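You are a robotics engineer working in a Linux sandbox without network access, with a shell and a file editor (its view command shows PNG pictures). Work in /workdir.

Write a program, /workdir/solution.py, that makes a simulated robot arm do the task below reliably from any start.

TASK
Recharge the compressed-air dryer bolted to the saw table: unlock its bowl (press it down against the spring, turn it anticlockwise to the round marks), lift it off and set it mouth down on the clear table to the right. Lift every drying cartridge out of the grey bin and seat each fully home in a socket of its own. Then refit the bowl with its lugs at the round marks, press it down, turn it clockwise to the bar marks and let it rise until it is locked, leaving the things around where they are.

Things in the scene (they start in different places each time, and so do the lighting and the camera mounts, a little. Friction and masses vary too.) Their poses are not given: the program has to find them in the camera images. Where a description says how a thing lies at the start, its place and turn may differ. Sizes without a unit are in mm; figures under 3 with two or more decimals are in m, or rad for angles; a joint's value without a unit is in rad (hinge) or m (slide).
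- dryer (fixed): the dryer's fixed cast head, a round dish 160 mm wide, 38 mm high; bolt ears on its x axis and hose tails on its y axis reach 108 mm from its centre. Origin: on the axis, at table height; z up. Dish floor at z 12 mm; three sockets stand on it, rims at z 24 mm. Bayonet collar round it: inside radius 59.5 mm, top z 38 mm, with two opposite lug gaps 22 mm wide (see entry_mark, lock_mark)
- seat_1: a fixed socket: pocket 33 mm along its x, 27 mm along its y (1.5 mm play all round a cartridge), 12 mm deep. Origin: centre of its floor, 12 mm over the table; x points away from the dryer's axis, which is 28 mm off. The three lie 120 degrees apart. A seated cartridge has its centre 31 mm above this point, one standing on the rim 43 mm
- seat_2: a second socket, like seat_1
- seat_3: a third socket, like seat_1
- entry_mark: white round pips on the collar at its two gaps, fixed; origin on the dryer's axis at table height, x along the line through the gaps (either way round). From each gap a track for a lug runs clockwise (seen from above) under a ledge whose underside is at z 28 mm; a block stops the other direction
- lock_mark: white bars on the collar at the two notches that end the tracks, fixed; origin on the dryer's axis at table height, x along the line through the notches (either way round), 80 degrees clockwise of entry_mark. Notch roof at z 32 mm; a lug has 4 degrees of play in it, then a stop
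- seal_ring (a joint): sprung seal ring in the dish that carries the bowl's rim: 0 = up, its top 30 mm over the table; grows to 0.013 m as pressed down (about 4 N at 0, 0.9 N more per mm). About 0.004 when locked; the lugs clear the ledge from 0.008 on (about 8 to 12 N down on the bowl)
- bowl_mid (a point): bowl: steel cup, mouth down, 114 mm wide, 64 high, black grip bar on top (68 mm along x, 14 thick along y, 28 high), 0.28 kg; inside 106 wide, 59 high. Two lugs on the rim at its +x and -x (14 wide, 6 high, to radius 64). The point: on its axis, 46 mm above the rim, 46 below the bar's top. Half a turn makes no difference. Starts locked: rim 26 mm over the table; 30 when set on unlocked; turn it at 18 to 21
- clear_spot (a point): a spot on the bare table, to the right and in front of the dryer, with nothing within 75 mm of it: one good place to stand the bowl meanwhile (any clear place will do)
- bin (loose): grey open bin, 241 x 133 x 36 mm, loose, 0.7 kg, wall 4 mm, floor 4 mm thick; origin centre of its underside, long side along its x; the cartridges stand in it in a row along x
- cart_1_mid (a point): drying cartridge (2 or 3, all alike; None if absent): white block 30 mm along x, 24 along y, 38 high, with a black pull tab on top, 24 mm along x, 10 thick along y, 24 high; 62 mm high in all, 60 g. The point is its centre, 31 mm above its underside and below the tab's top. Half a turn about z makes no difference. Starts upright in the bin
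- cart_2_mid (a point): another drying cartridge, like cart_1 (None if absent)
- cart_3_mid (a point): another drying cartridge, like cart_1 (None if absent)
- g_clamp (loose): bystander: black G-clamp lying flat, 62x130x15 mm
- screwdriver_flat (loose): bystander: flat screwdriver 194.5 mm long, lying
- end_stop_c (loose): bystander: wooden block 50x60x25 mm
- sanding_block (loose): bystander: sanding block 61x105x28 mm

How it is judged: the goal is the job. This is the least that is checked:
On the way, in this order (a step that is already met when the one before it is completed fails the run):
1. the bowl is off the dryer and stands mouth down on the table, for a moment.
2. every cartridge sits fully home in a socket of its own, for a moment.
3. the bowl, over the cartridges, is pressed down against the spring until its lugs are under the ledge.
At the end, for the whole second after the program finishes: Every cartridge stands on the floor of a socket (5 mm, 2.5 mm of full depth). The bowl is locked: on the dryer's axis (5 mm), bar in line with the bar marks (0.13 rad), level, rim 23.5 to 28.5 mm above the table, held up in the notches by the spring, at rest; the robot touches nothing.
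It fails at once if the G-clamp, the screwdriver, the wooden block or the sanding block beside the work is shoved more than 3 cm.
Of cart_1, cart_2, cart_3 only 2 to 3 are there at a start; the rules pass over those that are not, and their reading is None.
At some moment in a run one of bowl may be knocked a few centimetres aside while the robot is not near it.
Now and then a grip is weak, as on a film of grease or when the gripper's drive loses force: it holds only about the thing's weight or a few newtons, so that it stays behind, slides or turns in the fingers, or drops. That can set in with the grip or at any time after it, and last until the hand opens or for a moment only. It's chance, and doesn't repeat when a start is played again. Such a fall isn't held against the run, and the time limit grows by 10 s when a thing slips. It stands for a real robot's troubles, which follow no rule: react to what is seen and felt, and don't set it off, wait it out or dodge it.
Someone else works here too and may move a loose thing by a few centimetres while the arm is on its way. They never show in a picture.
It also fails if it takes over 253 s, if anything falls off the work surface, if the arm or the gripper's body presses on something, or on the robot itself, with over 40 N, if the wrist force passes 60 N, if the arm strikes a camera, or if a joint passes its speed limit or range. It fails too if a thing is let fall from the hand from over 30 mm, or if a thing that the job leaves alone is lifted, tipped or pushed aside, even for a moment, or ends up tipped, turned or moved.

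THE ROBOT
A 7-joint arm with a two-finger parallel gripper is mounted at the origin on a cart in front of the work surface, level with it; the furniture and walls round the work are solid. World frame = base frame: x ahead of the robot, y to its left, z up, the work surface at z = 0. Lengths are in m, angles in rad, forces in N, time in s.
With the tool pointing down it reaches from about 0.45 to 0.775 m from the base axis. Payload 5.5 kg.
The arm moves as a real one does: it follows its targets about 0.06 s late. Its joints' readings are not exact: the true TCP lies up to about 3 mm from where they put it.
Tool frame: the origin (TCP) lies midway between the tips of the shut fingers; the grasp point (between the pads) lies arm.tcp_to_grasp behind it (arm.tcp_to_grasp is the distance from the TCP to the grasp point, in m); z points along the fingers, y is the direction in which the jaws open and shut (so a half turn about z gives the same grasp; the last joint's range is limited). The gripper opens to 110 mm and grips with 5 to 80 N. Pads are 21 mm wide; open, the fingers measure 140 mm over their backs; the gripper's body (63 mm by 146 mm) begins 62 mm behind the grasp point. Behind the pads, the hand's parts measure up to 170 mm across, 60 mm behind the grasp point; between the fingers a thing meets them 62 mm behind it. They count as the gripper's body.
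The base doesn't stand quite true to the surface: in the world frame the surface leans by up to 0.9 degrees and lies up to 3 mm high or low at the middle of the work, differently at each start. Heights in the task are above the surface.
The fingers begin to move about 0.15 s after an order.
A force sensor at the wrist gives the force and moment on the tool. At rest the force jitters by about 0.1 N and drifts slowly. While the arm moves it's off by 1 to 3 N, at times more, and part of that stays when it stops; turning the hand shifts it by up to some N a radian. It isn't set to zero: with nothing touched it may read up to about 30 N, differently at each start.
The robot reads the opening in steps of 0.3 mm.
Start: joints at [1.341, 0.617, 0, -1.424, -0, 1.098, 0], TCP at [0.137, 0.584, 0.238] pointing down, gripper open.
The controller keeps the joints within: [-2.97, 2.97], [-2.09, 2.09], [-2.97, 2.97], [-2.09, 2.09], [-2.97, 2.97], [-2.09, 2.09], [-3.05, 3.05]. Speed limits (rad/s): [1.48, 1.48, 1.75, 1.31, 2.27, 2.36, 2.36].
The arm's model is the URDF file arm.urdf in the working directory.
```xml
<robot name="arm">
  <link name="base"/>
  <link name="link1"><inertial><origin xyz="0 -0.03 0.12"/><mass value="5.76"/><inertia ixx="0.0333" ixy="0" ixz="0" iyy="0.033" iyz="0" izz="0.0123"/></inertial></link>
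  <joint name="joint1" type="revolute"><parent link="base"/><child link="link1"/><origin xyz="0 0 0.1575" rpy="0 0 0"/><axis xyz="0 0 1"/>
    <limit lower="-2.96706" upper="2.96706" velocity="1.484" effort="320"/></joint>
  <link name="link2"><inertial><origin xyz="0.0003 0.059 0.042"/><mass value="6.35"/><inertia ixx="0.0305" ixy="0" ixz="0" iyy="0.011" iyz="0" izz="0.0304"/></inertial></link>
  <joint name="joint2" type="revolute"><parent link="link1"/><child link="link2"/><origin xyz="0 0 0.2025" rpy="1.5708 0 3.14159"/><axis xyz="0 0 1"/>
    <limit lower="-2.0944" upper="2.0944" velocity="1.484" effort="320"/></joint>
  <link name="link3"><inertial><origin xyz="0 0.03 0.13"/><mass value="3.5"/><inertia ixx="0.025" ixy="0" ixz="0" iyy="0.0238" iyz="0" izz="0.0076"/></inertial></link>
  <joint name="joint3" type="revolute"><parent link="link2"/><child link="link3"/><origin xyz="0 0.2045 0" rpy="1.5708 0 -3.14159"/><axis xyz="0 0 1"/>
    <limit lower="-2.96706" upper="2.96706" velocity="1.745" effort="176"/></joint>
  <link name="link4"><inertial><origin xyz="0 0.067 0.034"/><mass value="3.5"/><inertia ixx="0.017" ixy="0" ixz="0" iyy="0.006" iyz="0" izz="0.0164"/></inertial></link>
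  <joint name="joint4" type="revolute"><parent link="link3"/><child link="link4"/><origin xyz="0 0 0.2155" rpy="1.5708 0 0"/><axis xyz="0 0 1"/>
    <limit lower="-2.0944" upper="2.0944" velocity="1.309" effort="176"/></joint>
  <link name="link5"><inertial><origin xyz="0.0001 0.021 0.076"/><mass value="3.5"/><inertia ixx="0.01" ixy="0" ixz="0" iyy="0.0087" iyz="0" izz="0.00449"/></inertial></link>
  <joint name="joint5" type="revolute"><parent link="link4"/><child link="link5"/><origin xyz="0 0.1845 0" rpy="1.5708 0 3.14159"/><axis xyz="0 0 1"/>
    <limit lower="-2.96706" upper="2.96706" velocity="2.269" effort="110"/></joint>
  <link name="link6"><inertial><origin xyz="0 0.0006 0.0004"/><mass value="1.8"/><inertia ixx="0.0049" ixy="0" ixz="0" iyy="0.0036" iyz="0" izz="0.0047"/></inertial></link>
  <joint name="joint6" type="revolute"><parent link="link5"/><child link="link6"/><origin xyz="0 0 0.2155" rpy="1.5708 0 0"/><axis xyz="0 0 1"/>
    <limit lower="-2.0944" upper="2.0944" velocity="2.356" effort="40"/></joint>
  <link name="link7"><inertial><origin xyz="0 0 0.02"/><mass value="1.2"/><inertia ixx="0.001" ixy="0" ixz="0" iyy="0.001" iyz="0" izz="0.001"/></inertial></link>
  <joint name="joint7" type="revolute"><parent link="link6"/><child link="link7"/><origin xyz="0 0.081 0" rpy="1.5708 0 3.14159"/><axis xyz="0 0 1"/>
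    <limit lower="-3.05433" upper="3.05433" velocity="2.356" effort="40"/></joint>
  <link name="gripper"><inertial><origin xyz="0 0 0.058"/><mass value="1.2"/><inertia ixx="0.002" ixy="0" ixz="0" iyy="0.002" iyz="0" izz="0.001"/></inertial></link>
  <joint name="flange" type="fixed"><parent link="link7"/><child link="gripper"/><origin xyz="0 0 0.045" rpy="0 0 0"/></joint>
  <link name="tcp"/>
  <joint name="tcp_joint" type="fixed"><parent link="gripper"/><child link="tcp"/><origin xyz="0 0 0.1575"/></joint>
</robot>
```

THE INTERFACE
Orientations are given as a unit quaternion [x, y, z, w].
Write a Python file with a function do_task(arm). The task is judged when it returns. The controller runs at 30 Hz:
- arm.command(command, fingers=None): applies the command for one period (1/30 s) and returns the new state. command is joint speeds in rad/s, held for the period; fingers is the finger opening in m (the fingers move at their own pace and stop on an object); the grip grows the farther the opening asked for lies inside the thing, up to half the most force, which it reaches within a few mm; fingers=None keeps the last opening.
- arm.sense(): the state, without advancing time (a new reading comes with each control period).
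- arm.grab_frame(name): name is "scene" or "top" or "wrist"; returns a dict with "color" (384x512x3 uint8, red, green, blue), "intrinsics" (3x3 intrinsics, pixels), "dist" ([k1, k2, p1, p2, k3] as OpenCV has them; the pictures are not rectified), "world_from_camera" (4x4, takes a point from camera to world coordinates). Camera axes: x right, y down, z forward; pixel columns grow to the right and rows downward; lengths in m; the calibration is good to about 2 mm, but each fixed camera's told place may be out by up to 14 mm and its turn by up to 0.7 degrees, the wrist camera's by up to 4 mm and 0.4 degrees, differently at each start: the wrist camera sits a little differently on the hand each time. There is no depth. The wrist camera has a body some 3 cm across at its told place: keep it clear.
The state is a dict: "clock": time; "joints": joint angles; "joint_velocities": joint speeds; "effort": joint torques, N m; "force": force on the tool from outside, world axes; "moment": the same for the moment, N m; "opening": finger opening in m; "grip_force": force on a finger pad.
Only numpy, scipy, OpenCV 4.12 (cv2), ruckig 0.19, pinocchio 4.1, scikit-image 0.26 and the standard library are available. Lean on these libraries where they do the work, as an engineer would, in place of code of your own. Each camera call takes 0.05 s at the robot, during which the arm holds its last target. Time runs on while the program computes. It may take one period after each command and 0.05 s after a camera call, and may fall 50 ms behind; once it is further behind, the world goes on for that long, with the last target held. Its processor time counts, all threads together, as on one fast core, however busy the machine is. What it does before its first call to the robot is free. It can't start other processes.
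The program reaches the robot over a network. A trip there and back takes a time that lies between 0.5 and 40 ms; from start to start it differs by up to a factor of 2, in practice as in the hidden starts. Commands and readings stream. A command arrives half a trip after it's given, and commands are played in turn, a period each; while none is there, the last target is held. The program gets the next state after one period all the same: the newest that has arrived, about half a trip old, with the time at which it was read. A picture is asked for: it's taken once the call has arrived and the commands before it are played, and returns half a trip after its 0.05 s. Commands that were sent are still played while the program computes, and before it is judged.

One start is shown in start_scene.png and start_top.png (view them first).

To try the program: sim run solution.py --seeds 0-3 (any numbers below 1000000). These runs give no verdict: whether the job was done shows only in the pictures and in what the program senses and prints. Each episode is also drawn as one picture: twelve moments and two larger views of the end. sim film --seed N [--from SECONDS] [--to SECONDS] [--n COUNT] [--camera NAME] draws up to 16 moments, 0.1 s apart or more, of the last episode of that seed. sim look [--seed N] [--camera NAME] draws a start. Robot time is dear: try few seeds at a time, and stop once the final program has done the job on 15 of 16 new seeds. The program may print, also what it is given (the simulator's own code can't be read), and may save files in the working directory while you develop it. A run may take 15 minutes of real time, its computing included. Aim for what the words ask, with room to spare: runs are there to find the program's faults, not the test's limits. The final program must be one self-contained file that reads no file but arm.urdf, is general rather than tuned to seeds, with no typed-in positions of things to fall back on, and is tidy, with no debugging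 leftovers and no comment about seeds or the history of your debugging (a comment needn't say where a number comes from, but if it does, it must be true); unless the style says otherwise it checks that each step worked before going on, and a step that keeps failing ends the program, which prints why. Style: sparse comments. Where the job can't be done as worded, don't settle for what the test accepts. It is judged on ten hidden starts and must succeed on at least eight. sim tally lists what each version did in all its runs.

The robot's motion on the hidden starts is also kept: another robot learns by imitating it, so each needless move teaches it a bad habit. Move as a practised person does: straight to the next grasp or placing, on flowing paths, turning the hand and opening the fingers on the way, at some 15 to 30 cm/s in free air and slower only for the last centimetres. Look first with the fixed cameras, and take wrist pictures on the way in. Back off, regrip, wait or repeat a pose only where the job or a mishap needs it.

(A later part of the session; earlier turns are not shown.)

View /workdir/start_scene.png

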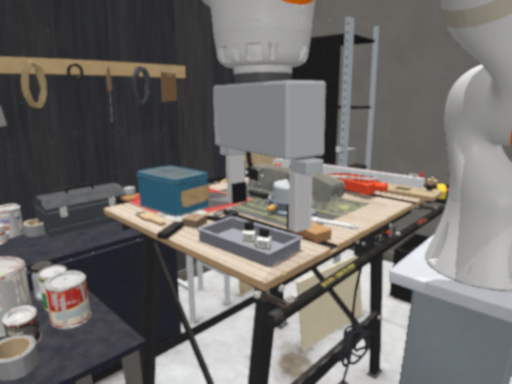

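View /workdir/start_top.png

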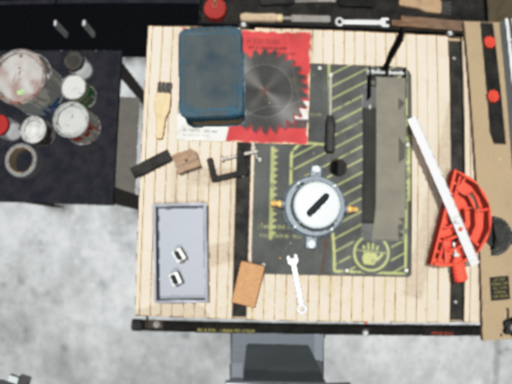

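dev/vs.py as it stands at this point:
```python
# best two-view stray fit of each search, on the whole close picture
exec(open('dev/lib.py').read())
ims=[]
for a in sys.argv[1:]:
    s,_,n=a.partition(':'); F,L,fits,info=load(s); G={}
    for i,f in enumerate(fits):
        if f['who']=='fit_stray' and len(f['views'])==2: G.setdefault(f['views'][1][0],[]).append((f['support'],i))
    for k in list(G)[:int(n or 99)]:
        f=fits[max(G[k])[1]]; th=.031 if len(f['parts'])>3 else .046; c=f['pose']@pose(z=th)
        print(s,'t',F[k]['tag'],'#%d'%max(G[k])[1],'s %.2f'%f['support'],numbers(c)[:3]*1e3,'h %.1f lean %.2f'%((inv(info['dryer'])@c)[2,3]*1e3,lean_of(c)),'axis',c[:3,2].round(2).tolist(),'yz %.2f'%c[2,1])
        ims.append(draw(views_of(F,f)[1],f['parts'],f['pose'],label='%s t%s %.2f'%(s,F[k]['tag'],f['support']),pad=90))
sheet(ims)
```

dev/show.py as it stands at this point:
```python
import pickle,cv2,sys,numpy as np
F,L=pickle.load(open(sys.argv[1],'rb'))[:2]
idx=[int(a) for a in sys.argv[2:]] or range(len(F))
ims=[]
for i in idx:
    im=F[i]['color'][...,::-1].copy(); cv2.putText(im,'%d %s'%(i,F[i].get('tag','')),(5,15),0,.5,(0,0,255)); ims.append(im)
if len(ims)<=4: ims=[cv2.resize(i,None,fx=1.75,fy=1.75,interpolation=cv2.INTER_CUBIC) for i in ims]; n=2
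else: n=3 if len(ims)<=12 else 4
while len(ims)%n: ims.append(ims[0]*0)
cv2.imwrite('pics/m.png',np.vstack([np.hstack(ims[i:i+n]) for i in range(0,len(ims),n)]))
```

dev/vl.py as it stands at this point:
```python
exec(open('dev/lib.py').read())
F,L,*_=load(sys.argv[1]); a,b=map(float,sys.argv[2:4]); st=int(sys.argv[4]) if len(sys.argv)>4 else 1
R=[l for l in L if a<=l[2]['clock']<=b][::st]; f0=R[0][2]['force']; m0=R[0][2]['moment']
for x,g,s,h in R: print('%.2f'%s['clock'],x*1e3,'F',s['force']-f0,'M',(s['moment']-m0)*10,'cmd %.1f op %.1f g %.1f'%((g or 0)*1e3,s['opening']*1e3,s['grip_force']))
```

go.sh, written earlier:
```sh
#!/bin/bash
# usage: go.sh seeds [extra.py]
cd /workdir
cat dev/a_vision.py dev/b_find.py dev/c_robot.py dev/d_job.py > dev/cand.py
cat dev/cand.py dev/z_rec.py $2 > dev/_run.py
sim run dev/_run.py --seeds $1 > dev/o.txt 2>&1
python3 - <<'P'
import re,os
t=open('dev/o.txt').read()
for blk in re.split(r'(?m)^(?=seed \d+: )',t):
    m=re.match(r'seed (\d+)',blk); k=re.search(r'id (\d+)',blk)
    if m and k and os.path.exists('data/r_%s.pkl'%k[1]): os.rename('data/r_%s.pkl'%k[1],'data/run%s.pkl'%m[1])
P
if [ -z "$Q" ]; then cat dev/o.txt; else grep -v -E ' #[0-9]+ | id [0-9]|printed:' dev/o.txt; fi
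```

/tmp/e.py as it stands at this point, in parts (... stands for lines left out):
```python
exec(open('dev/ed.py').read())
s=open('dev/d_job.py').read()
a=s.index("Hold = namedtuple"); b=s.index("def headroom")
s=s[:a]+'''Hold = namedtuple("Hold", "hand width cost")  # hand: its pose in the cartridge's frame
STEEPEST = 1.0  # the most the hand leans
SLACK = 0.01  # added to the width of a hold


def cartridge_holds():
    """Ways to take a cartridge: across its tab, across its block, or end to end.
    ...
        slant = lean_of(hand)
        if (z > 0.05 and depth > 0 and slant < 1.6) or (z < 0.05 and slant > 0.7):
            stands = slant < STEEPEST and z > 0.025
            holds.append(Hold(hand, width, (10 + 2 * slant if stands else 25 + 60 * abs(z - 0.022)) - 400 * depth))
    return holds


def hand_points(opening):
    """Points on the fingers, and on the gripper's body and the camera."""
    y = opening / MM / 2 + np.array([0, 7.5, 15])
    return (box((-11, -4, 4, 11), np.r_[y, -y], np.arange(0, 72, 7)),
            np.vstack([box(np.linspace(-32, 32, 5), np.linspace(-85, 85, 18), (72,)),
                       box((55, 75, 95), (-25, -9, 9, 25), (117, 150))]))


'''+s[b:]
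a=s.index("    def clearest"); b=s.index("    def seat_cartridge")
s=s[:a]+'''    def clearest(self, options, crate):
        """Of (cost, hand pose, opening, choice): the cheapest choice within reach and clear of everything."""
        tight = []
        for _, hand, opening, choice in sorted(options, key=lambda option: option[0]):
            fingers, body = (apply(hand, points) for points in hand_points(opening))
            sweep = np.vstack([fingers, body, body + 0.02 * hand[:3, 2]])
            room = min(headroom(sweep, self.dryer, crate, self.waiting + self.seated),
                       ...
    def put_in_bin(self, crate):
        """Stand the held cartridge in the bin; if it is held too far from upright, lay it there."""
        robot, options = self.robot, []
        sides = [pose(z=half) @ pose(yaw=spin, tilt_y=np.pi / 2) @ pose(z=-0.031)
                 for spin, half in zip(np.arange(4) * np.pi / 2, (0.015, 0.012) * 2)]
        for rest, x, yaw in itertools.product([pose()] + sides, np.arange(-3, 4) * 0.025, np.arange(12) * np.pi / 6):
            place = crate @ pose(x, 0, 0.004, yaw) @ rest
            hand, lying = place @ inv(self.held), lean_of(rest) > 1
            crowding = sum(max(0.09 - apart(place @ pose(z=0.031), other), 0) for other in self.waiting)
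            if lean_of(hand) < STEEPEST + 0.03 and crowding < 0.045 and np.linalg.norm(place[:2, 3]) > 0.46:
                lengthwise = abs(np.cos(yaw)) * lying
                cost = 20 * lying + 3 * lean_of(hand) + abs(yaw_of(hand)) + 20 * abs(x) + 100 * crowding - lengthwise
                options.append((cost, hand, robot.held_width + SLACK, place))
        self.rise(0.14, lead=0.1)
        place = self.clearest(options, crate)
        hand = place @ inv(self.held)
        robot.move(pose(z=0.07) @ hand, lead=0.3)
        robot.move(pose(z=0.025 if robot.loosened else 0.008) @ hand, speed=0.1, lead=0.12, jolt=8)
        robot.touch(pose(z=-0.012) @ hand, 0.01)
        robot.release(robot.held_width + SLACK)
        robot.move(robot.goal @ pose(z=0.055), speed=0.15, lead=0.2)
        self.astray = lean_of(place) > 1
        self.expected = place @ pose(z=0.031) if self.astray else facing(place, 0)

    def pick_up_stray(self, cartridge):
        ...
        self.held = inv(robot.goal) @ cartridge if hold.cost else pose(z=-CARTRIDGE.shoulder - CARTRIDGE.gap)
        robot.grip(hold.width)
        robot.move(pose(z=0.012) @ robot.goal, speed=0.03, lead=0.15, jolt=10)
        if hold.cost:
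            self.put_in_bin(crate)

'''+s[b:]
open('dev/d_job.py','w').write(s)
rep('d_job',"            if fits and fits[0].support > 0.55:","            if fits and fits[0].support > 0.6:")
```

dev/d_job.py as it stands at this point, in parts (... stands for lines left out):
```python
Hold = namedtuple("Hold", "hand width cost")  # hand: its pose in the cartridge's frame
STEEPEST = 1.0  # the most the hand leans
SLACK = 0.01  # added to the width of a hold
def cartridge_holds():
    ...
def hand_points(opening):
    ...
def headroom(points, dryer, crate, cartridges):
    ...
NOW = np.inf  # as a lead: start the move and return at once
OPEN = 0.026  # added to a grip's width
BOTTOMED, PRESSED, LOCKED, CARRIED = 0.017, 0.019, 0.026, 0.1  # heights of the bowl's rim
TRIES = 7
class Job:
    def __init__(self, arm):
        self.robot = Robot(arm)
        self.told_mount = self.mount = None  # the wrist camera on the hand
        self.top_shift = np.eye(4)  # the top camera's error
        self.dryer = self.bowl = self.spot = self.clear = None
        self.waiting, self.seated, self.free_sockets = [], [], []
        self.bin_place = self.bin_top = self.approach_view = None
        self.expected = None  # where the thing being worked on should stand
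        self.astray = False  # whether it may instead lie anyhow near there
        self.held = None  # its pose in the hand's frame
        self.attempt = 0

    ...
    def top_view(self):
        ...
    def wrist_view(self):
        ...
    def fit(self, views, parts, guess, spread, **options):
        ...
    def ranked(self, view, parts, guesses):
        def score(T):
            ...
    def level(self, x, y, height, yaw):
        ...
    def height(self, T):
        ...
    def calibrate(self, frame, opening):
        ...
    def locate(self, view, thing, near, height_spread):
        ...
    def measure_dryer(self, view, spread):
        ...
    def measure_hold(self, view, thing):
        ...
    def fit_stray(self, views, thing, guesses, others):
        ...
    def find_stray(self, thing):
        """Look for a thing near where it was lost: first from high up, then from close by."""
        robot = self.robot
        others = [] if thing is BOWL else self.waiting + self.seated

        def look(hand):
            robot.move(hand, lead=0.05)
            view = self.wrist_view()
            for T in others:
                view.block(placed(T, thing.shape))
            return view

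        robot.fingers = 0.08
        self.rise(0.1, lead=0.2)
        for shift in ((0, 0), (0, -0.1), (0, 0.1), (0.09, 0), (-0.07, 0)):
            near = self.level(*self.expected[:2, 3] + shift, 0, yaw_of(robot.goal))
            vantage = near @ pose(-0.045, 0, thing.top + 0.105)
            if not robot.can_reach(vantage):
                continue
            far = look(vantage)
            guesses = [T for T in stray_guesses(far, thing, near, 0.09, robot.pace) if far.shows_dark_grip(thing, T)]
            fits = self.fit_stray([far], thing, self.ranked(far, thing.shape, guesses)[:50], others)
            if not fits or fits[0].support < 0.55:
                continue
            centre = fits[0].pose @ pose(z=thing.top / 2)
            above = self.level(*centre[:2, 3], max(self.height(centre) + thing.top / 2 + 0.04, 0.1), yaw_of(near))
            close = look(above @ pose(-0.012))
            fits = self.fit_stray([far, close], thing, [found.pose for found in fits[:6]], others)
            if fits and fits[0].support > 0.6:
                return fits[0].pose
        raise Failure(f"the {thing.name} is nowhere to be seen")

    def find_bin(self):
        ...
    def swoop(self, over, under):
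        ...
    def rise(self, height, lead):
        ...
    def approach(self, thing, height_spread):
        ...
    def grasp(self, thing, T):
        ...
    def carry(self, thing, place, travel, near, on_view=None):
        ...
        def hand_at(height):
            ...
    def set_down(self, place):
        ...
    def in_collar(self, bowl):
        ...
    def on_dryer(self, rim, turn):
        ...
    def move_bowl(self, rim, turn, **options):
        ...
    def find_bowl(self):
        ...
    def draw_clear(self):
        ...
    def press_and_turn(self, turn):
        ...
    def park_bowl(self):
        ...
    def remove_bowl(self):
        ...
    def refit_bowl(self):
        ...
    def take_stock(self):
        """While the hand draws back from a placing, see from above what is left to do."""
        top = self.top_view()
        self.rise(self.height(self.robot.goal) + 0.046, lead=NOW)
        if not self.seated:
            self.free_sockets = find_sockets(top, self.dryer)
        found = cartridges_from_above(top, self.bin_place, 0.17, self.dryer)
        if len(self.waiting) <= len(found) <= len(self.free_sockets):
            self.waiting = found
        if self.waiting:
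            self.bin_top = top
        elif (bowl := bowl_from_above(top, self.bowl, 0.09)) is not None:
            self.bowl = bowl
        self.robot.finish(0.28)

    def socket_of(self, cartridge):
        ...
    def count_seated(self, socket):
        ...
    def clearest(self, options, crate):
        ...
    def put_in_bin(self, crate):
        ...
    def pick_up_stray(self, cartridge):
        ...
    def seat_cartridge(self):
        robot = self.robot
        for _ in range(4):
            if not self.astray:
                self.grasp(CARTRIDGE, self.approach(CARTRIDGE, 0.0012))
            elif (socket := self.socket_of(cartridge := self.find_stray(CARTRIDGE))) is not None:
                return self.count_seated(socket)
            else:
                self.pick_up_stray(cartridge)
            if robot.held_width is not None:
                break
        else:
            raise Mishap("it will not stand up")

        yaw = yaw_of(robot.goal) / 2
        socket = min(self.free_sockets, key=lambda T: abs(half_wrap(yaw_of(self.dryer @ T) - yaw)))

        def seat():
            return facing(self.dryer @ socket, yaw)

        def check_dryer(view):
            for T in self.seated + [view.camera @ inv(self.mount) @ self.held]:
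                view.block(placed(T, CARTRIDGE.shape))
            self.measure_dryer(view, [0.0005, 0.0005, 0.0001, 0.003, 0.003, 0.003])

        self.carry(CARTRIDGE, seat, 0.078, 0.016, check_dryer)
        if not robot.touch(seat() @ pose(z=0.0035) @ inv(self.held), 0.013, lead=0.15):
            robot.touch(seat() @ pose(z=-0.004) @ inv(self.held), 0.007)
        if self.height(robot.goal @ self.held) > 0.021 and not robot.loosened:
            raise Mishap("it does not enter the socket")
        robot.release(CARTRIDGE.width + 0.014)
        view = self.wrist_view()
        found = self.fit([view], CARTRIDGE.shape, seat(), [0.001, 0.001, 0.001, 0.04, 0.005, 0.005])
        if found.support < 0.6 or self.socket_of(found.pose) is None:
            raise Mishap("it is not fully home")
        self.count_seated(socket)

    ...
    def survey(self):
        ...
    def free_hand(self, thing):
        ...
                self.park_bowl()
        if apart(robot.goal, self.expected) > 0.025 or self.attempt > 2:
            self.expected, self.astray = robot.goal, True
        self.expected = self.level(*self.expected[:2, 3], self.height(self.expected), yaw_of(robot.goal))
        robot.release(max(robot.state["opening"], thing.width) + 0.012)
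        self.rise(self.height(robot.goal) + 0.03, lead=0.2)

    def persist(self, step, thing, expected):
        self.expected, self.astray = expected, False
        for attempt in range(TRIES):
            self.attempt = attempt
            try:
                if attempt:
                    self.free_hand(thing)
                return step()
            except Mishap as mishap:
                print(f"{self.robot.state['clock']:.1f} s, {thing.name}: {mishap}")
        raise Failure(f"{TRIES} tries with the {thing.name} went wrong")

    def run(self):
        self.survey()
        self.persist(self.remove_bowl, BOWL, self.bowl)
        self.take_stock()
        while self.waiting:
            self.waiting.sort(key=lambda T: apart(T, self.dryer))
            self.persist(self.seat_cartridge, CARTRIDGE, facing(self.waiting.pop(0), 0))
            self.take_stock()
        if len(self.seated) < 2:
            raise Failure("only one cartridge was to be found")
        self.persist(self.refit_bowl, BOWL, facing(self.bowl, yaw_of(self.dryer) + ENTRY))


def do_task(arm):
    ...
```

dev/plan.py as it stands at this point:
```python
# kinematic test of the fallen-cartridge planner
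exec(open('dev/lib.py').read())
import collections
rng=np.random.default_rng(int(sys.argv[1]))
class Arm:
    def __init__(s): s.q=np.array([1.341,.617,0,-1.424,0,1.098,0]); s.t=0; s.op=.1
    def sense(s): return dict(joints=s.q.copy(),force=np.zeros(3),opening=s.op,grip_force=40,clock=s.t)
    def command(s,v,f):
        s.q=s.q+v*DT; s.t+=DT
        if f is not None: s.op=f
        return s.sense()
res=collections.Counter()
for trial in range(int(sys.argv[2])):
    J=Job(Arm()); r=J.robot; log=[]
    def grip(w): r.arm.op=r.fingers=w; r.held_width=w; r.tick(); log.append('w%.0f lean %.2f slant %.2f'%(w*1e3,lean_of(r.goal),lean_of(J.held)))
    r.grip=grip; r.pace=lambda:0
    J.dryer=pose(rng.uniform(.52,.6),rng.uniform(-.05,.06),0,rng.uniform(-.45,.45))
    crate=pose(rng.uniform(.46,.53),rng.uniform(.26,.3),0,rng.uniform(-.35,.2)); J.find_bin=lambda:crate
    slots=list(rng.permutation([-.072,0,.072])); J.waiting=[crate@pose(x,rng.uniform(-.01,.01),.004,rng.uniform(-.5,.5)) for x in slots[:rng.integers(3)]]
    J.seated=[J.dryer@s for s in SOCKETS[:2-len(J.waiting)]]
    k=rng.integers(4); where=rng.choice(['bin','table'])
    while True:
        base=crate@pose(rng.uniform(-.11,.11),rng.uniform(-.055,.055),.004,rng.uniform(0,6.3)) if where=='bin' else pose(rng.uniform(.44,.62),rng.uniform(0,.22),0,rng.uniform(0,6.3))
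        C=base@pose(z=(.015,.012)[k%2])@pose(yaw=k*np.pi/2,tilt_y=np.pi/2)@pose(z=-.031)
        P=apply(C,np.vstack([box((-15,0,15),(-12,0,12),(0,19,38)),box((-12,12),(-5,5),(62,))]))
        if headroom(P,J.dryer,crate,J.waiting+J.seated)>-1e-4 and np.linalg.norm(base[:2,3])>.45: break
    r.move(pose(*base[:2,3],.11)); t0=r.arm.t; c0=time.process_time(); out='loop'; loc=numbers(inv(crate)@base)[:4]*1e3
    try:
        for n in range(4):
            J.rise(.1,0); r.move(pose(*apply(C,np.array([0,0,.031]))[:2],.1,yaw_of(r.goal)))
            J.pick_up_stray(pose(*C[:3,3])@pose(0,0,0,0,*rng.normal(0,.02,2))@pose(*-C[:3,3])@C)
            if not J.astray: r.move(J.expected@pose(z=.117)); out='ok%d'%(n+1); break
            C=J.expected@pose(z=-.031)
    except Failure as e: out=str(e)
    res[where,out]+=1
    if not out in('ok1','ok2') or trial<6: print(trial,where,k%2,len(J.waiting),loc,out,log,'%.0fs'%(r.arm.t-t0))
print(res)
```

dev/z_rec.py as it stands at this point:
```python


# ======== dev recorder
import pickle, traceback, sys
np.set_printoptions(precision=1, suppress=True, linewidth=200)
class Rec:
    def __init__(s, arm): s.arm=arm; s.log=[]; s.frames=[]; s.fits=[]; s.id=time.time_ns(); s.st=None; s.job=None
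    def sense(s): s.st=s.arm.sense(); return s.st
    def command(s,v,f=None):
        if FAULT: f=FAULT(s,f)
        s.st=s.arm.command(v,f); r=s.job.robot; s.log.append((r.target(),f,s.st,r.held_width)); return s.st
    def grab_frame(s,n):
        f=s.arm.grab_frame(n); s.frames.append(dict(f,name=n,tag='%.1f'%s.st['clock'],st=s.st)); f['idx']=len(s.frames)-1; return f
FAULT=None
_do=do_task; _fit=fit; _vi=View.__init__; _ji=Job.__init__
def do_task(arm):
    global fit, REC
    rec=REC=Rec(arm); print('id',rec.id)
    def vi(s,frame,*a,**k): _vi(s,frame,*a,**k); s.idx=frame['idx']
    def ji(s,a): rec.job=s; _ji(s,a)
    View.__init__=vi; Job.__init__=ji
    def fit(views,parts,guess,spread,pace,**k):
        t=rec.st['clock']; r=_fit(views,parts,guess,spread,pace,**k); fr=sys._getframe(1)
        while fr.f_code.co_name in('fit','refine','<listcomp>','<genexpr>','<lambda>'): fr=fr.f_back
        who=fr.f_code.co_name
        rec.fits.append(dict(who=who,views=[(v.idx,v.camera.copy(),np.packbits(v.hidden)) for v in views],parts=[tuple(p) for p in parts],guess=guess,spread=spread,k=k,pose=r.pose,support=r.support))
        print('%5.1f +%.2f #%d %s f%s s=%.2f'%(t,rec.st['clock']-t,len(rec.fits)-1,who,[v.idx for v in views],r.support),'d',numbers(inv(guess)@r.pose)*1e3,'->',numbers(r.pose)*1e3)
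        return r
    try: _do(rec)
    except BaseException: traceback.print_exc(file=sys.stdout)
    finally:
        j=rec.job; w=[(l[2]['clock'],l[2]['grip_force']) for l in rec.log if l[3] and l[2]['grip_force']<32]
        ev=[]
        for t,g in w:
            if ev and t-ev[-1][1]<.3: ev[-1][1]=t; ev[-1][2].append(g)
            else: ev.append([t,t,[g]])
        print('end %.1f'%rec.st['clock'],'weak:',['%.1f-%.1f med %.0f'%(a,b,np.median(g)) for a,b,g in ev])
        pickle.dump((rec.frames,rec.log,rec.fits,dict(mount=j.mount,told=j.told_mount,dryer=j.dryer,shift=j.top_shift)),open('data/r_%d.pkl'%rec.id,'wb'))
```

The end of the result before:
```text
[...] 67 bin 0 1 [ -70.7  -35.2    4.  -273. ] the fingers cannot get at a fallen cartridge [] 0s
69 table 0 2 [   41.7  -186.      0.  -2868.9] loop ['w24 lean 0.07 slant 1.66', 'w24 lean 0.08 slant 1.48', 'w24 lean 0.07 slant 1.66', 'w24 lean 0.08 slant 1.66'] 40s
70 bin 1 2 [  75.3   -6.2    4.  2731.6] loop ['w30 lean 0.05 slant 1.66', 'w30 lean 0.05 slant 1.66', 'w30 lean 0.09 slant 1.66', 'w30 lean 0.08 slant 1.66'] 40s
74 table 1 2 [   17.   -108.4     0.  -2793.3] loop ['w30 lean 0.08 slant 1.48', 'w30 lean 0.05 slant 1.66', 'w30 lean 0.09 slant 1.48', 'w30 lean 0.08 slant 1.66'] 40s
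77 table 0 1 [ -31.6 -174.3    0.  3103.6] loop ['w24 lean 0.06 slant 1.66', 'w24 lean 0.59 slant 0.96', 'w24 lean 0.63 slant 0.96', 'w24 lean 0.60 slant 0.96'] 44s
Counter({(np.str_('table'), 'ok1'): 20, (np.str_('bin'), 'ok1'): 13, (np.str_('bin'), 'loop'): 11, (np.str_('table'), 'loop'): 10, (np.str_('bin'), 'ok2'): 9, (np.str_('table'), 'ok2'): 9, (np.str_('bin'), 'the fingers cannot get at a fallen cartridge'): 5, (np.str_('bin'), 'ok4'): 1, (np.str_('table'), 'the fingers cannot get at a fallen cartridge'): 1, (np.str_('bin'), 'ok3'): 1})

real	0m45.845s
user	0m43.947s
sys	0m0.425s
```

```bash
cd /workdir; cat > /tmp/e.py <<'E'
exec(open('dev/ed.py').read())
s=open('dev/d_job.py').read()
a=s.index("Hold = namedtuple"); b=s.index("def hand_points")
s=s[:a]+'''# A hold is the hand's pose in the cartridge's frame. One that stands lets it be set down upright.
Hold = namedtuple("Hold", "hand width stands cost")
Option = namedtuple("Option", "cost hand width choice")
STEEPEST = 1.0  # the most the hand leans
SLACK = 0.01  # added to the width of a hold


def cartridge_holds():
    """Ways to take a cartridge: upright by its tab (at no cost), across tab or block, or end to end."""
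    flat, edgewise, endwise = pose(), pose(yaw=np.pi / 2), pose(tilt_x=np.pi / 2)
    grips = [(0.052, flat, 0.010), (0.052, edgewise, 0.024), (0.031, endwise, 0.062)]
    grips += [(z, jaws, width) for z in (0.01, 0.019, 0.028) for jaws, width in ((flat, 0.024), (edgewise, 0.03))]
    holds = [Hold(pose(z=CARTRIDGE.shoulder + CARTRIDGE.gap, yaw=turn), CARTRIDGE.width, True, 0)
             for turn in (0, np.pi)]
    for (z, jaws, width), lean, turn, depth in itertools.product(
            grips, np.radians(np.arange(5, 360, 10)), (0, np.pi), (0.008, 0.002, -0.004)):
        hand = pose(z=z) @ jaws @ pose(tilt_y=lean) @ pose(z=-depth, yaw=turn)
        slant, camera_above = lean_of(hand), hand[2, 0] > 0
        if (z > 0.05 and depth > 0 and slant < 1.6) or (z < 0.05 and slant > 0.7):
            stands = z > 0.025 and slant < (STEEPEST if camera_above else 0.65)
            cost = 10 + 2 * slant if stands else 25 + 60 * abs(z - 0.022)
            holds.append(Hold(hand, width, stands, cost - 400 * depth))
    return holds


HOLDS = cartridge_holds()
STANDING = [pose()]
LYING = [pose(z=half) @ pose(yaw=spin, tilt_y=np.pi / 2) @ pose(z=-0.031)
         for spin, half in zip(np.arange(4) * np.pi / 2, (0.015, 0.012) * 2)]


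def ways_to_take(cartridge, holds):
    hands = [(cartridge @ hold.hand, hold) for hold in holds]
    return [Option(hold.cost + 3 * lean_of(hand) + abs(yaw_of(hand)), hand, hold.width, hold)
            for hand, hold in hands if lean_of(hand) < STEEPEST]


def ways_to_put(crate, held, width, rests):
    options = []
    for rest in (rest for rest in rests if lean_of(rest @ inv(held)) < STEEPEST + 0.03):
        for x, y, yaw in itertools.product(np.arange(-3, 4) * 0.025, (-0.025, 0, 0.025), np.arange(12) * np.pi / 6):
            place = crate @ pose(x, y, 0.004, yaw) @ rest
            hand = place @ inv(held)
            if np.linalg.norm(place[:2, 3]) > 0.46:
                options.append(Option(3 * lean_of(hand) + abs(yaw_of(hand)) + 20 * np.hypot(x, y), hand, width, place))
    return options


'''+s[b:]
a=s.index("    def clearest"); b=s.index("    def seat_cartridge")
s=s[:a]+'''    def workable(self, options, crate, margin=0.0015):
        """The options, cheapest first, whose hand pose is within reach and clear of everything."""
        for option in sorted(options, key=lambda option: option.cost):
            hand = option.hand
            fingers, body = (apply(hand, points) for points in hand_points(option.width + SLACK))
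            sweep = np.vstack([fingers, body, body + 0.02 * hand[:3, 2]])
            if (apply(inv(self.dryer), body)[:, 2].min() > 0.03
                    and headroom(sweep, self.dryer, crate, self.waiting + self.seated) > margin
                    and self.robot.can_reach(pose(z=0.07) @ hand, hand, hand @ pose(z=0.055))):
                yield option

    def places_in_bin(self, crate, held, width, rests):
        options = ways_to_put(crate, held, width, rests)
        others = self.waiting + self.fallen
        return (option.choice for option in self.workable(
            [o for o in options if all(apart(o.choice @ MIDDLE, T @ MIDDLE) > 0.055 for T in others)], crate))

    def put_in_bin(self, crate):
        """Stand the held cartridge in the bin, or else lay it there so that it can be stood up next."""
        robot = self.robot
        self.rise(0.14, lead=0.05)
        place = next(self.places_in_bin(crate, self.held, robot.held_width, STANDING), None)
        if place is None:
            places = list(itertools.islice(self.places_in_bin(crate, self.held, robot.held_width, LYING), 30))
            if not places:
                raise Failure("there is no room in the bin to put a cartridge down")
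            righting = [hold for hold in HOLDS if hold.stands]
            place = next((T for T in places if any(self.workable(ways_to_take(T, righting), crate, 0.005))), places[0])
        hand = place @ inv(self.held)
        robot.move(pose(z=0.07) @ hand, lead=0.3)
        robot.move(pose(z=0.025 if robot.loosened else 0.008) @ hand, speed=0.1, lead=0.12, jolt=8)
        robot.touch(pose(z=-0.012) @ hand, 0.01)
        robot.release(robot.held_width + SLACK)
        robot.move(robot.goal @ pose(z=0.055), speed=0.15, lead=0.2)
        self.astray = lean_of(place) > 1
        self.expected = place @ MIDDLE if self.astray else facing(place, 0)

    def pick_up_stray(self, cartridge):
        """Take a fallen cartridge by its tab if it stands; else take it anyhow and right it in the bin."""
        robot, crate = self.robot, self.find_bin()
        self.expected = cartridge @ MIDDLE
        options = ways_to_take(cartridge, HOLDS)
        margins = (0.0015, -0.002, -0.006, -0.012)  # where it is tight the fingers feel their way
        option = next(itertools.chain(*(self.workable(options, crate, margin) for margin in margins)), None)
        if option is None:
            raise Failure("the fingers cannot get at a fallen cartridge")
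        hand, by_tab = option.hand, option.choice.cost == 0
        robot.fingers = option.width + SLACK
        robot.move(pose(z=0.015) @ hand @ pose(z=0.055), lead=0.2)
        robot.move(hand @ pose(z=0.04), speed=0.1, lead=0.15)
        robot.move(hand @ pose(z=0.025), speed=0.05, lead=0.15, jolt=5)
        robot.touch(hand, 0.012, jolt=5)
        self.held = pose(z=-CARTRIDGE.shoulder - CARTRIDGE.gap) if by_tab else inv(robot.goal) @ cartridge
        robot.grip(option.width)
        robot.move(pose(z=0.012) @ robot.goal, speed=0.03, lead=0.15, jolt=10)
        if not by_tab:
            self.put_in_bin(crate)

'''+s[b:]
open('dev/d_job.py','w').write(s)
rep('d_job',"STANDING = [pose()]\n","MIDDLE = pose(z=CARTRIDGE.top / 2)\nSTANDING = [pose()]\n","@ pose(z=-0.031)\n         for spin","@ inv(MIDDLE)\n         for spin",
"self.waiting, self.seated, self.free_sockets = [], [], []","self.waiting, self.fallen, self.seated, self.free_sockets = [], [], [], []",
"else self.waiting + self.seated\n","else self.waiting + self.fallen + self.seated\n",
'''            else:
                self.pick_up_stray(cartridge)
''','''            elif self.waiting and lean_of(cartridge) > 0.5 and apart(cartridge @ MIDDLE, self.dryer) > 0.09:
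                return self.fallen.append(cartridge)  # righting it is easier once the bin is empty
            else:
                self.pick_up_stray(cartridge)
''',
'''    def persist(self, step, thing, expected):
        self.expected, self.astray = expected, False
''','''    def persist(self, step, thing, expected, astray=False):
        self.expected, self.astray = expected, astray
''',
'''        while self.waiting:
            self.waiting.sort(key=lambda T: apart(T, self.dryer))
            self.persist(self.seat_cartridge, CARTRIDGE, facing(self.waiting.pop(0), 0))
            self.take_stock()
''','''        while self.waiting or self.fallen:
            seated = len(self.seated)
            if self.waiting:
                self.waiting.sort(key=lambda T: apart(T, self.dryer))
                self.persist(self.seat_cartridge, CARTRIDGE, facing(self.waiting.pop(0), 0))
            else:
                self.persist(self.seat_cartridge, CARTRIDGE, self.fallen.pop(0) @ MIDDLE, astray=True)
            if len(self.seated) > seated:
                self.take_stock()
''',
"if len(self.waiting) <= len(found) <= len(self.free_sockets):","if len(self.waiting) <= len(found) <= len(self.free_sockets) - len(self.fallen):",
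"        if self.waiting:\n            self.bin_top","        if self.waiting or self.fallen:\n            self.bin_top")
E
python3 /tmp/e.py; sed -i 's/slots\[:rng.integers(3)\]/slots[:0]/; s/SOCKETS\[:2-len(J.waiting)\]/SOCKETS[:rng.integers(1,3)]/' dev/plan.py; sed -i "s/'%.0fs'%(r.arm.t-t0))/'%.0fs cpu %.1f'%(r.arm.t-t0,time.process_time()-c0))/" dev/plan.py; time python3 dev/plan.py 0 100
```

```text
0 table 0 0 [ 128.3 -134.     0.  -134.8] ok2 ['w24 lean 0.10 slant 1.48', 'w10 lean 0.60 slant 0.96'] 25s cpu 0.6
1 bin 0 0 [   40.8    16.6     4.  -1946. ] ok1 ['w10 lean 0.61 slant 0.96'] 16s cpu 0.3
2 table 0 0 [ -23.  -163.3    0.  1965.1] ok1 ['w10 lean 0.61 slant 0.96'] 15s cpu 0.2
3 table 0 0 [   7.2 -145.5    0.  1475.3] ok1 ['w10 lean 0.59 slant 0.96'] 14s cpu 0.2
4 table 1 0 [ 83.9 -87.1   0.  799.1] ok2 ['w30 lean 0.06 slant 1.48', 'w24 lean 0.61 slant 0.96'] 26s cpu 0.6
5 bin 1 0 [  66.4   46.6    4.  1676.6] ok2 ['w62 lean 0.07 slant 1.57', 'w24 lean 0.64 slant 0.96'] 25s cpu 0.6
49 table 0 0 [  42.5 -105.2    0.  2791.8] ok4 ['w24 lean 0.07 slant 1.48', 'w24 lean 0.07 slant 1.66', 'w24 lean 0.07 slant 1.66', 'w24 lean 0.60 slant 0.96'] 47s cpu 1.0
67 bin 0 0 [  -20.     -7.2     4.  -2926.5] ok4 ['w24 lean 0.08 slant 1.48', 'w24 lean 0.08 slant 1.66', 'w24 lean 0.09 slant 1.66', 'w24 lean 0.61 slant 0.96'] 47s cpu 1.2
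72 bin 0 0 [   74.4   -37.      4.  -3012.9] the fingers cannot get at a fallen cartridge [] 0s cpu 0.6
83 bin 0 0 [  35.4   38.6    4.  2711. ] the fingers cannot get at a fallen cartridge [] 0s cpu 0.6
Counter({(np.str_('table'), 'ok1'): 32, (np.str_('table'), 'ok2'): 22, (np.str_('bin'), 'ok2'): 22, (np.str_('bin'), 'ok1'): 20, (np.str_('bin'), 'the fingers cannot get at a fallen cartridge'): 2, (np.str_('table'), 'ok4'): 1, (np.str_('bin'), 'ok4'): 1})

real	0m42.825s
user	0m40.466s
sys	0m0.543s
```

```bash
cd /workdir; sed -i 's/    except BaseException: traceback.print_exc(file=sys.stdout)/    except BaseException: traceback.print_exc(limit=-4,file=sys.stdout)/' dev/z_rec.py; Q=1 dev/go.sh 6-8 dev/x_drop.py; python3 dev/vs.py 6:4 7:4 8:4
```

```text
seed 6: ran (67.81 s, 0.98 s of it while the program computed)
  peaks (forces smoothed over 0.04 s; joint_speed as a share of its limit): {'wrist_N': 24.32, 'joint_speed': 0.85}; upsets: ['bowl knocked at 11.5 s']
    14.9 INJECT drop at [ 471.1  161.8  135.2 -142.5   -0.1    2.7]
    15.6 s, cartridge: it slipped out of the fingers
    40.3 INJECT drop at [559.2 101.8  58.3  50.8 -17.  700.2]
    40.9 s, cartridge: it slipped out of the fingers
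    Stopped: the cartridge is nowhere to be seen.
    end 66.5 weak: ['15.2-15.6 med 0', '40.5-40.9 med 0']
seed 7: ran (97.14 s, 1.31 s of it while the program computed)
  peaks (forces smoothed over 0.04 s; joint_speed as a share of its limit): {'wrist_N': 22.68, 'joint_speed': 0.85}; upsets: ['bowl knocked at 12.3 s']
    14.9 INJECT drop at [ 564.6  258.2  135.1 -621.3   12.8  -11.6]
    15.6 s, cartridge: it slipped out of the fingers
    31.6 INJECT drop at [599.   59.8  73.  766.1  14.3 -13.3]
    58.2 s, cartridge: it slipped out of the fingers
    Done: 3 cartridges seated and the bowl locked.
    end 95.7 weak: ['15.2-15.6 med 0', '31.8-32.0 med 0', '57.2-58.2 med 2', '68.7-69.2 med 26']
seed 8: ran (38.98 s, 0.05 s of it while the program computed)
  peaks (forces smoothed over 0.04 s; joint_speed as a share of its limit): {'wrist_N': 24.41, 'joint_speed': 0.73}; upsets: ['bowl knocked at 24.7 s']
    13.8 INJECT drop at [456.8 264.8  46.  390.4   4.1  -2.8]
    14.5 s, cartridge: it slipped out of the fingers
    26.4 INJECT drop at [ 582.4   28.    74.1 -765.3    3.8    0.1]
    Done: 2 cartridges seated and the bowl locked.
    end 37.6 weak: ['14.0-14.5 med 0', '26.6-26.8 med 0']
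seed 6 drawn, picture: /workdir/pics/film_47_6.png
seed 7 drawn, picture: /workdir/pics/film_47_7.png
seed 8 drawn, picture: /workdir/pics/film_47_8.png
3 run
6 t 22.3 #55 s 0.60 [540.2 100.6  18.1] h 16.1 lean 1.62 axis [1.0, 0.06, -0.05] yz -0.02
6 t 33.8 #75 s 0.85 [539.5 100.8  18.1] h 16.1 lean 1.66 axis [0.99, 0.05, -0.09] yz 0.02
7 t 19.7 #17 s 0.73 [578.3 145.3  16.5] h 14.9 lean 1.64 axis [0.04, -1.0, -0.07] yz 0.01
7 t 36.4 #40 s 0.74 [578.7 144.9  17.4] h 15.7 lean 1.62 axis [0.03, -1.0, -0.05] yz 0.02
7 t 51.5 #67 s 0.84 [504.1 278.7  20.5] h 17.9 lean 1.68 axis [0.99, -0.02, -0.11] yz 0.00
7 t 62.8 #95 s 0.85 [504.2 278.2  20.3] h 17.7 lean 1.67 axis [0.99, -0.01, -0.1] yz 0.00
```

```bash
cd /workdir; cp data/run6.pkl data/drop/6c.pkl; python3 dev/show.py data/run6.pkl $(python3 -c "
import pickle;F=pickle.load(open('data/run6.pkl','rb'))[0]
print(*[i for i,f in enumerate(F) if f['name']=='wrist' and (16<float(f['tag'])<23 or float(f['tag'])>31)][:12])"); python3 dev/vl.py 6 36 42.5 6 | cut -c1-140;  python3 dev/vl.py 7 56.5 59 2 | cut -c1-140
```

View /workdir/pics/m.png

```text
36.02 [594.  102.6  71.   50.2 -17.  698. ] F [0. 0. 0.] M [0. 0. 0.] cmd 20.0 op 19.9 g 0.0
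36.23 [588.9 102.5  56.2  50.8 -17.  700.2] F [-0.4  0.3  1.5] M [-0.   0.2 -0.2] cmd 20.0 op 19.9 g 0.0
36.42 [584.6 102.4  45.1  50.8 -17.  700.2] F [-0.8  0.1 -1.3] M [-0.1 -0.3 -0.3] cmd 20.0 op 19.9 g 0.0
36.62 [579.5 102.3  39.   50.8 -17.  700.2] F [-0.3  0.4  0.6] M [-0.1  0.  -0.2] cmd 20.0 op 19.9 g 0.0
36.83 [575.3 102.2  33.9  50.8 -17.  700.2] F [-1.4  0.2 -0.8] M [-0.2  0.  -0.2] cmd 20.0 op 19.9 g 0.0
37.02 [574.2 102.1  32.6  50.8 -17.  700.2] F [-0.6 -0.1  0.4] M [-0.1  0.1 -0.2] cmd 20.0 op 19.9 g 0.0
37.23 [572.7 102.1  30.8  50.8 -17.  700.2] F [-0.7  0.   0.1] M [-0.1  0.1 -0.2] cmd 20.0 op 19.9 g 0.0
37.42 [571.1 102.1  29.   50.8 -17.  700.2] F [-0.7 -0.6 -0.4] M [-0.3  0.1 -0.2] cmd 20.0 op 19.9 g 0.0
37.62 [569.6 102.   27.1  50.8 -17.  700.2] F [-1.   0.2  0.2] M [-0.1  0.2 -0.2] cmd 20.0 op 19.9 g 0.0
37.83 [568.  102.   25.3  50.8 -17.  700.2] F [-0.4 -0.1 -0.2] M [-0.1 -0.1 -0.2] cmd 20.0 op 19.9 g 0.0
38.02 [566.5 101.9  23.5  50.8 -17.  700.2] F [-0.6  0.   0.2] M [-0.1 -0.  -0.2] cmd 20.0 op 19.9 g 0.0
38.23 [564.9 101.9  21.6  50.8 -17.  700.2] F [-0.5 -0.1 -0.3] M [-0.2  0.  -0.2] cmd 20.0 op 19.9 g 0.0
38.42 [563.4 101.9  19.8  50.8 -17.  700.2] F [-0.5 -0.3  0.2] M [-0.1  0.1 -0.2] cmd 20.0 op 19.9 g 0.0
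38.62 [561.8 101.8  17.9  50.8 -17.  700.2] F [-0.9  0.   0.4] M [-0.   0.2 -0.2] cmd 20.0 op 19.9 g 0.0
38.83 [560.3 101.8  16.1  50.8 -17.  700.2] F [-0.7 -0.4  0.3] M [-0.1  0.1 -0.2] cmd 20.0 op 19.9 g 0.0
39.02 [559.2 101.8  14.8  50.8 -17.  700.2] F [-0.9  0.1  0.3] M [-0.   0.2 -0.1] cmd 20.0 op 19.9 g 0.0
39.23 [559.1 101.8  14.7  50.8 -17.  700.2] F [-1.1  0.2  0.1] M [-0.1  0.2 -0.2] cmd 2.0 op 19.9 g 0.0
39.42 [559.1 101.8  14.7  50.8 -17.  700.2] F [-1.1 -0.1  1.3] M [-0.4  2.3  0. ] cmd 2.0 op 9.6 g 39.9
39.62 [559.1 101.8  16.8  50.8 -17.  700.2] F [-1.2 -0.4 -0.8] M [-0.1 -0.9 -0. ] cmd 2.0 op 9.6 g 39.9
39.83 [559.1 101.8  22.7  50.8 -17.  700.2] F [-0.8 -0.  -0.3] M [-0.  -0.9 -0.3] cmd 2.0 op 9.6 g 39.9
40.02 [559.1 101.8  27.   50.8 -17.  700.2] F [-0.5 -0.2 -0.2] M [-0.2 -0.6 -0.2] cmd 2.0 op 9.6 g 39.9
40.23 [559.2 101.8  44.7  50.8 -17.  700.2] F [-1.1 -0.1 -2. ] M [ 0.  -1.6 -0.2] cmd 2.0 op 9.6 g 39.9
40.42 [559.3 101.8  92.3  50.8 -17.  700.2] F [-1.3 -0.5 -0.4] M [-0.1 -1.  -0.1] cmd 11.0 op 9.6 g 39.9
40.62 [559.4 101.9 133.1  50.8 -17.  700.2] F [-0.   0.6  2.3] M [-0.1  0.9 -0.2] cmd 2.0 op 10.9 g 0.0
40.83 [559.4 101.9 141.9  50.8 -17.  700.2] F [-0.6  0.2  0.6] M [-0.1  0.5 -0.2] cmd 2.0 op 2.2 g 0.0
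41.02 [559.4 101.9 142.   50.8 -17.  700.2] F [-1.   0.3 -0.6] M [-0.2  0.1 -0.2] cmd 22.0 op 1.9 g 0.0
41.23 [559.4 101.9 142.1  50.8 -17.  700.2] F [-0.9 -0.  -0.3] M [-0.1  0.1 -0.2] cmd 22.0 op 20.2 g 0.0
41.42 [559.5 101.9 153.3  50.8 -17.  700.2] F [-0.8 -0.4 -0.8] M [-0.  -0.4 -0.1] cmd 22.0 op 22.1 g 0.0
41.62 [559.5 101.9 170.9  50.8 -17.  699.5] F [0.1 0.  1. ] M [-0.3  0.6 -0.2] cmd 80.0 op 22.1 g 0.0
41.83 [555.8 101.7 171.9  50.8 -16.1 660.4] F [ 0.7 -0.1 -0.2] M [ 0.1 -0.2 -0.2] cmd 80.0 op 47.9 g 0.0
42.02 [545.3 101.2 171.4  50.8 -13.4 546. ] F [-0.3 -0.7  0.1] M [-0.3  0.9  0.4] cmd 80.0 op 79.3 g 0.0
42.23 [532.3 100.5 170.8  50.8 -10.2 406.1] F [-0.9 -0.4  0.1] M [-0.1  2.8  1.2] cmd 80.0 op 79.9 g 0.0
42.42 [519.4  99.9 170.3  50.8  -6.9 266.1] F [0.2 0.5 1. ] M [-0.3  4.5  1.9] cmd 80.0 op 79.9 g 0.0
56.52 [525.1 278.3  18.4 -15.3  12.9 717. ] F [0. 0. 0.] M [0. 0. 0.] cmd 20.0 op 19.9 g 0.0
56.58 [524.6 278.3  17.8 -15.3  12.9 717. ] F [0.5 0.2 0.3] M [ 0.   0.1 -0. ] cmd 20.0 op 19.9 g 0.0
56.65 [524.1 278.3  17.3 -15.3  12.9 717. ] F [ 0.3 -0.1 -0.2] M [ 0.1  0.  -0. ] cmd 20.0 op 19.9 g 0.0
56.72 [523.8 278.3  16.9 -15.3  12.9 717. ] F [ 0.3  0.3 -0.1] M [ 0.   0.  -0.1] cmd 20.0 op 19.9 g 0.0
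56.78 [523.7 278.3  16.8 -15.3  12.9 717. ] F [0.  0.3 0.2] M [0.1 0.  0.1] cmd 20.0 op 19.9 g 0.0
56.85 [523.6 278.3  16.8 -15.3  12.9 717. ] F [ 0.3  0.7 -0.1] M [-0.1  0.   0. ] cmd 20.0 op 19.9 g 0.0
56.92 [523.6 278.3  16.8 -15.3  12.9 717. ] F [0.1 0.3 0.1] M [0.1 0.  0.1] cmd 2.0 op 19.9 g 0.0
56.98 [523.6 278.3  16.8 -15.3  12.9 717. ] F [0.1 0.3 0. ] M [-0.   0.  -0.1] cmd 2.0 op 19.9 g 0.0
57.05 [523.6 278.3  16.8 -15.3  12.9 717. ] F [0.2 0.3 0.1] M [-0. -0.  0.] cmd 2.0 op 15.2 g 0.0
57.12 [523.6 278.3  16.8 -15.3  12.9 717. ] F [0.1 0.3 0.6] M [-0.   0.8  0.2] cmd 2.0 op 9.6 g 40.0
57.18 [523.6 278.3  16.8 -15.3  12.9 717. ] F [0.  0.4 0.3] M [0.1 0.8 0.2] cmd 2.0 op 9.6 g 40.0
57.25 [523.6 278.3  17.  -15.3  12.9 717. ] F [ 0.1  0.3 -0. ] M [ 0.3 -0.1 -0.1] cmd 2.0 op 10.0 g 22.5
57.32 [523.6 278.3  18.  -15.3  12.9 717. ] F [ 0.1  0.3 -0.5] M [ 0.1 -0.3 -0. ] cmd 2.0 op 10.0 g 2.9
57.38 [523.6 278.3  19.8 -15.3  12.9 717. ] F [ 0.6  0.2 -0.8] M [ 0.2 -0.4 -0. ] cmd 2.0 op 10.0 g 2.2
57.45 [523.6 278.3  21.7 -15.3  12.9 717. ] F [ 0.1  0.3 -0.8] M [ 0.  -0.4  0.1] cmd 2.0 op 10.0 g 2.1
57.52 [523.6 278.3  23.7 -15.3  12.9 717. ] F [-0.2 -0.2 -0.4] M [-0.  -0.1  0.2] cmd 2.0 op 10.0 g 2.1
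57.58 [523.6 278.3  25.7 -15.3  12.9 717. ] F [-0.2  0.5  0.1] M [-0.1 -0.1  0.2] cmd 2.0 op 10.0 g 2.1
57.65 [523.6 278.3  27.5 -15.3  12.9 717. ] F [ 0.9  0.1 -0.3] M [-0.  -0.1  0.2] cmd 2.0 op 10.0 g 2.1
57.72 [523.6 278.3  28.5 -15.3  12.9 717. ] F [ 0.6  0.5 -0.2] M [-0.  -0.   0.1] cmd 2.0 op 10.0 g 2.1
57.78 [523.6 278.3  29.8 -15.3  12.9 717. ] F [ 0.2  0.4 -0.1] M [-0.  -0.1  0.1] cmd 2.0 op 10.0 g 2.1
57.85 [523.6 278.3  33.6 -15.3  12.9 717. ] F [ 0.4  0.6 -1.3] M [ 0.  -0.7  0.1] cmd 2.0 op 10.0 g 2.1
57.92 [523.5 278.2  41.3 -15.3  12.9 717. ] F [ 0.5 -0.6 -2.5] M [-0.  -1.   0.2] cmd 2.0 op 10.0 g 2.1
57.98 [523.4 278.   53.  -15.3  12.9 717. ] F [ 0.7 -0.2 -2. ] M [ 0.  -0.8  0. ] cmd 2.0 op 6.8 g 0.0
58.05 [523.2 277.9  65.2 -15.3  12.9 717. ] F [ 0.1  0.1 -0.9] M [ 0.1 -0.1  0.1] cmd 2.0 op 3.1 g 0.0
58.12 [523.1 277.8  74.6 -15.3  12.9 717. ] F [0.9 1.5 1.6] M [0.  0.7 0.1] cmd 2.0 op 2.2 g 0.0
58.18 [523.1 277.7  80.  -15.3  12.9 717. ] F [0.  0.2 1.2] M [0.2 0.8 0. ] cmd 2.0 op 2.2 g 0.0
58.25 [523.1 277.7  81.1 -15.3  12.9 717. ] F [0.3 0.  2.5] M [0. 1. 0.] cmd 22.0 op 1.9 g 0.0
58.32 [523.1 277.7  81.1 -15.3  12.9 717. ] F [0.1 0.6 0.6] M [0.1 0.2 0.1] cmd 22.0 op 1.9 g 0.0
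58.38 [523.1 277.7  81.1 -15.3  12.9 717. ] F [ 0.4  0.4 -0. ] M [ 0. -0. -0.] cmd 22.0 op 1.9 g 0.0
58.45 [523.1 277.7  81.1 -15.3  12.9 717. ] F [0.3 0.2 0.2] M [-0. -0.  0.] cmd 22.0 op 14.3 g 0.0
58.52 [523.1 277.7  81.1 -15.3  12.9 717. ] F [ 0.4  0.5 -0.1] M [0.  0.  0.1] cmd 22.0 op 20.2 g 0.0
58.58 [523.1 277.7  82.1 -15.3  12.9 717. ] F [ 0.4  0.4 -0.1] M [-0.  -0.2  0.1] cmd 22.0 op 21.5 g 0.0
58.65 [523.  277.6  85.9 -15.3  12.9 717. ] F [ 0.7 -0.3 -1.4] M [-0.1 -0.5  0.1] cmd 22.0 op 21.8 g 0.0
58.72 [522.9 277.6  92.3 -15.3  12.9 717. ] F [ 0.4 -0.1 -1.3] M [ 0.1 -0.7  0.1] cmd 22.0 op 22.1 g 0.0
58.78 [522.9 277.5  99.7 -15.3  12.9 717. ] F [ 0.2  0.4 -0.4] M [ 0.1 -0.2  0. ] cmd 22.0 op 22.1 g 0.0
58.85 [522.8 277.4 106.2 -15.3  12.9 717. ] F [0.3 0.1 0.8] M [ 0.1  0.2 -0. ] cmd 22.0 op 22.1 g 0.0
58.92 [522.7 277.3 110.1 -15.3  12.9 716.3] F [0.1 0.6 0.6] M [0.1 0.6 0. ] cmd 80.0 op 22.1 g 0.0
58.98 [522.2 277.3 111.5 -15.3  12.8 711.5] F [0.7 0.6 1.4] M [0.  0.5 0.1] cmd 80.0 op 22.1 g 0.0
```

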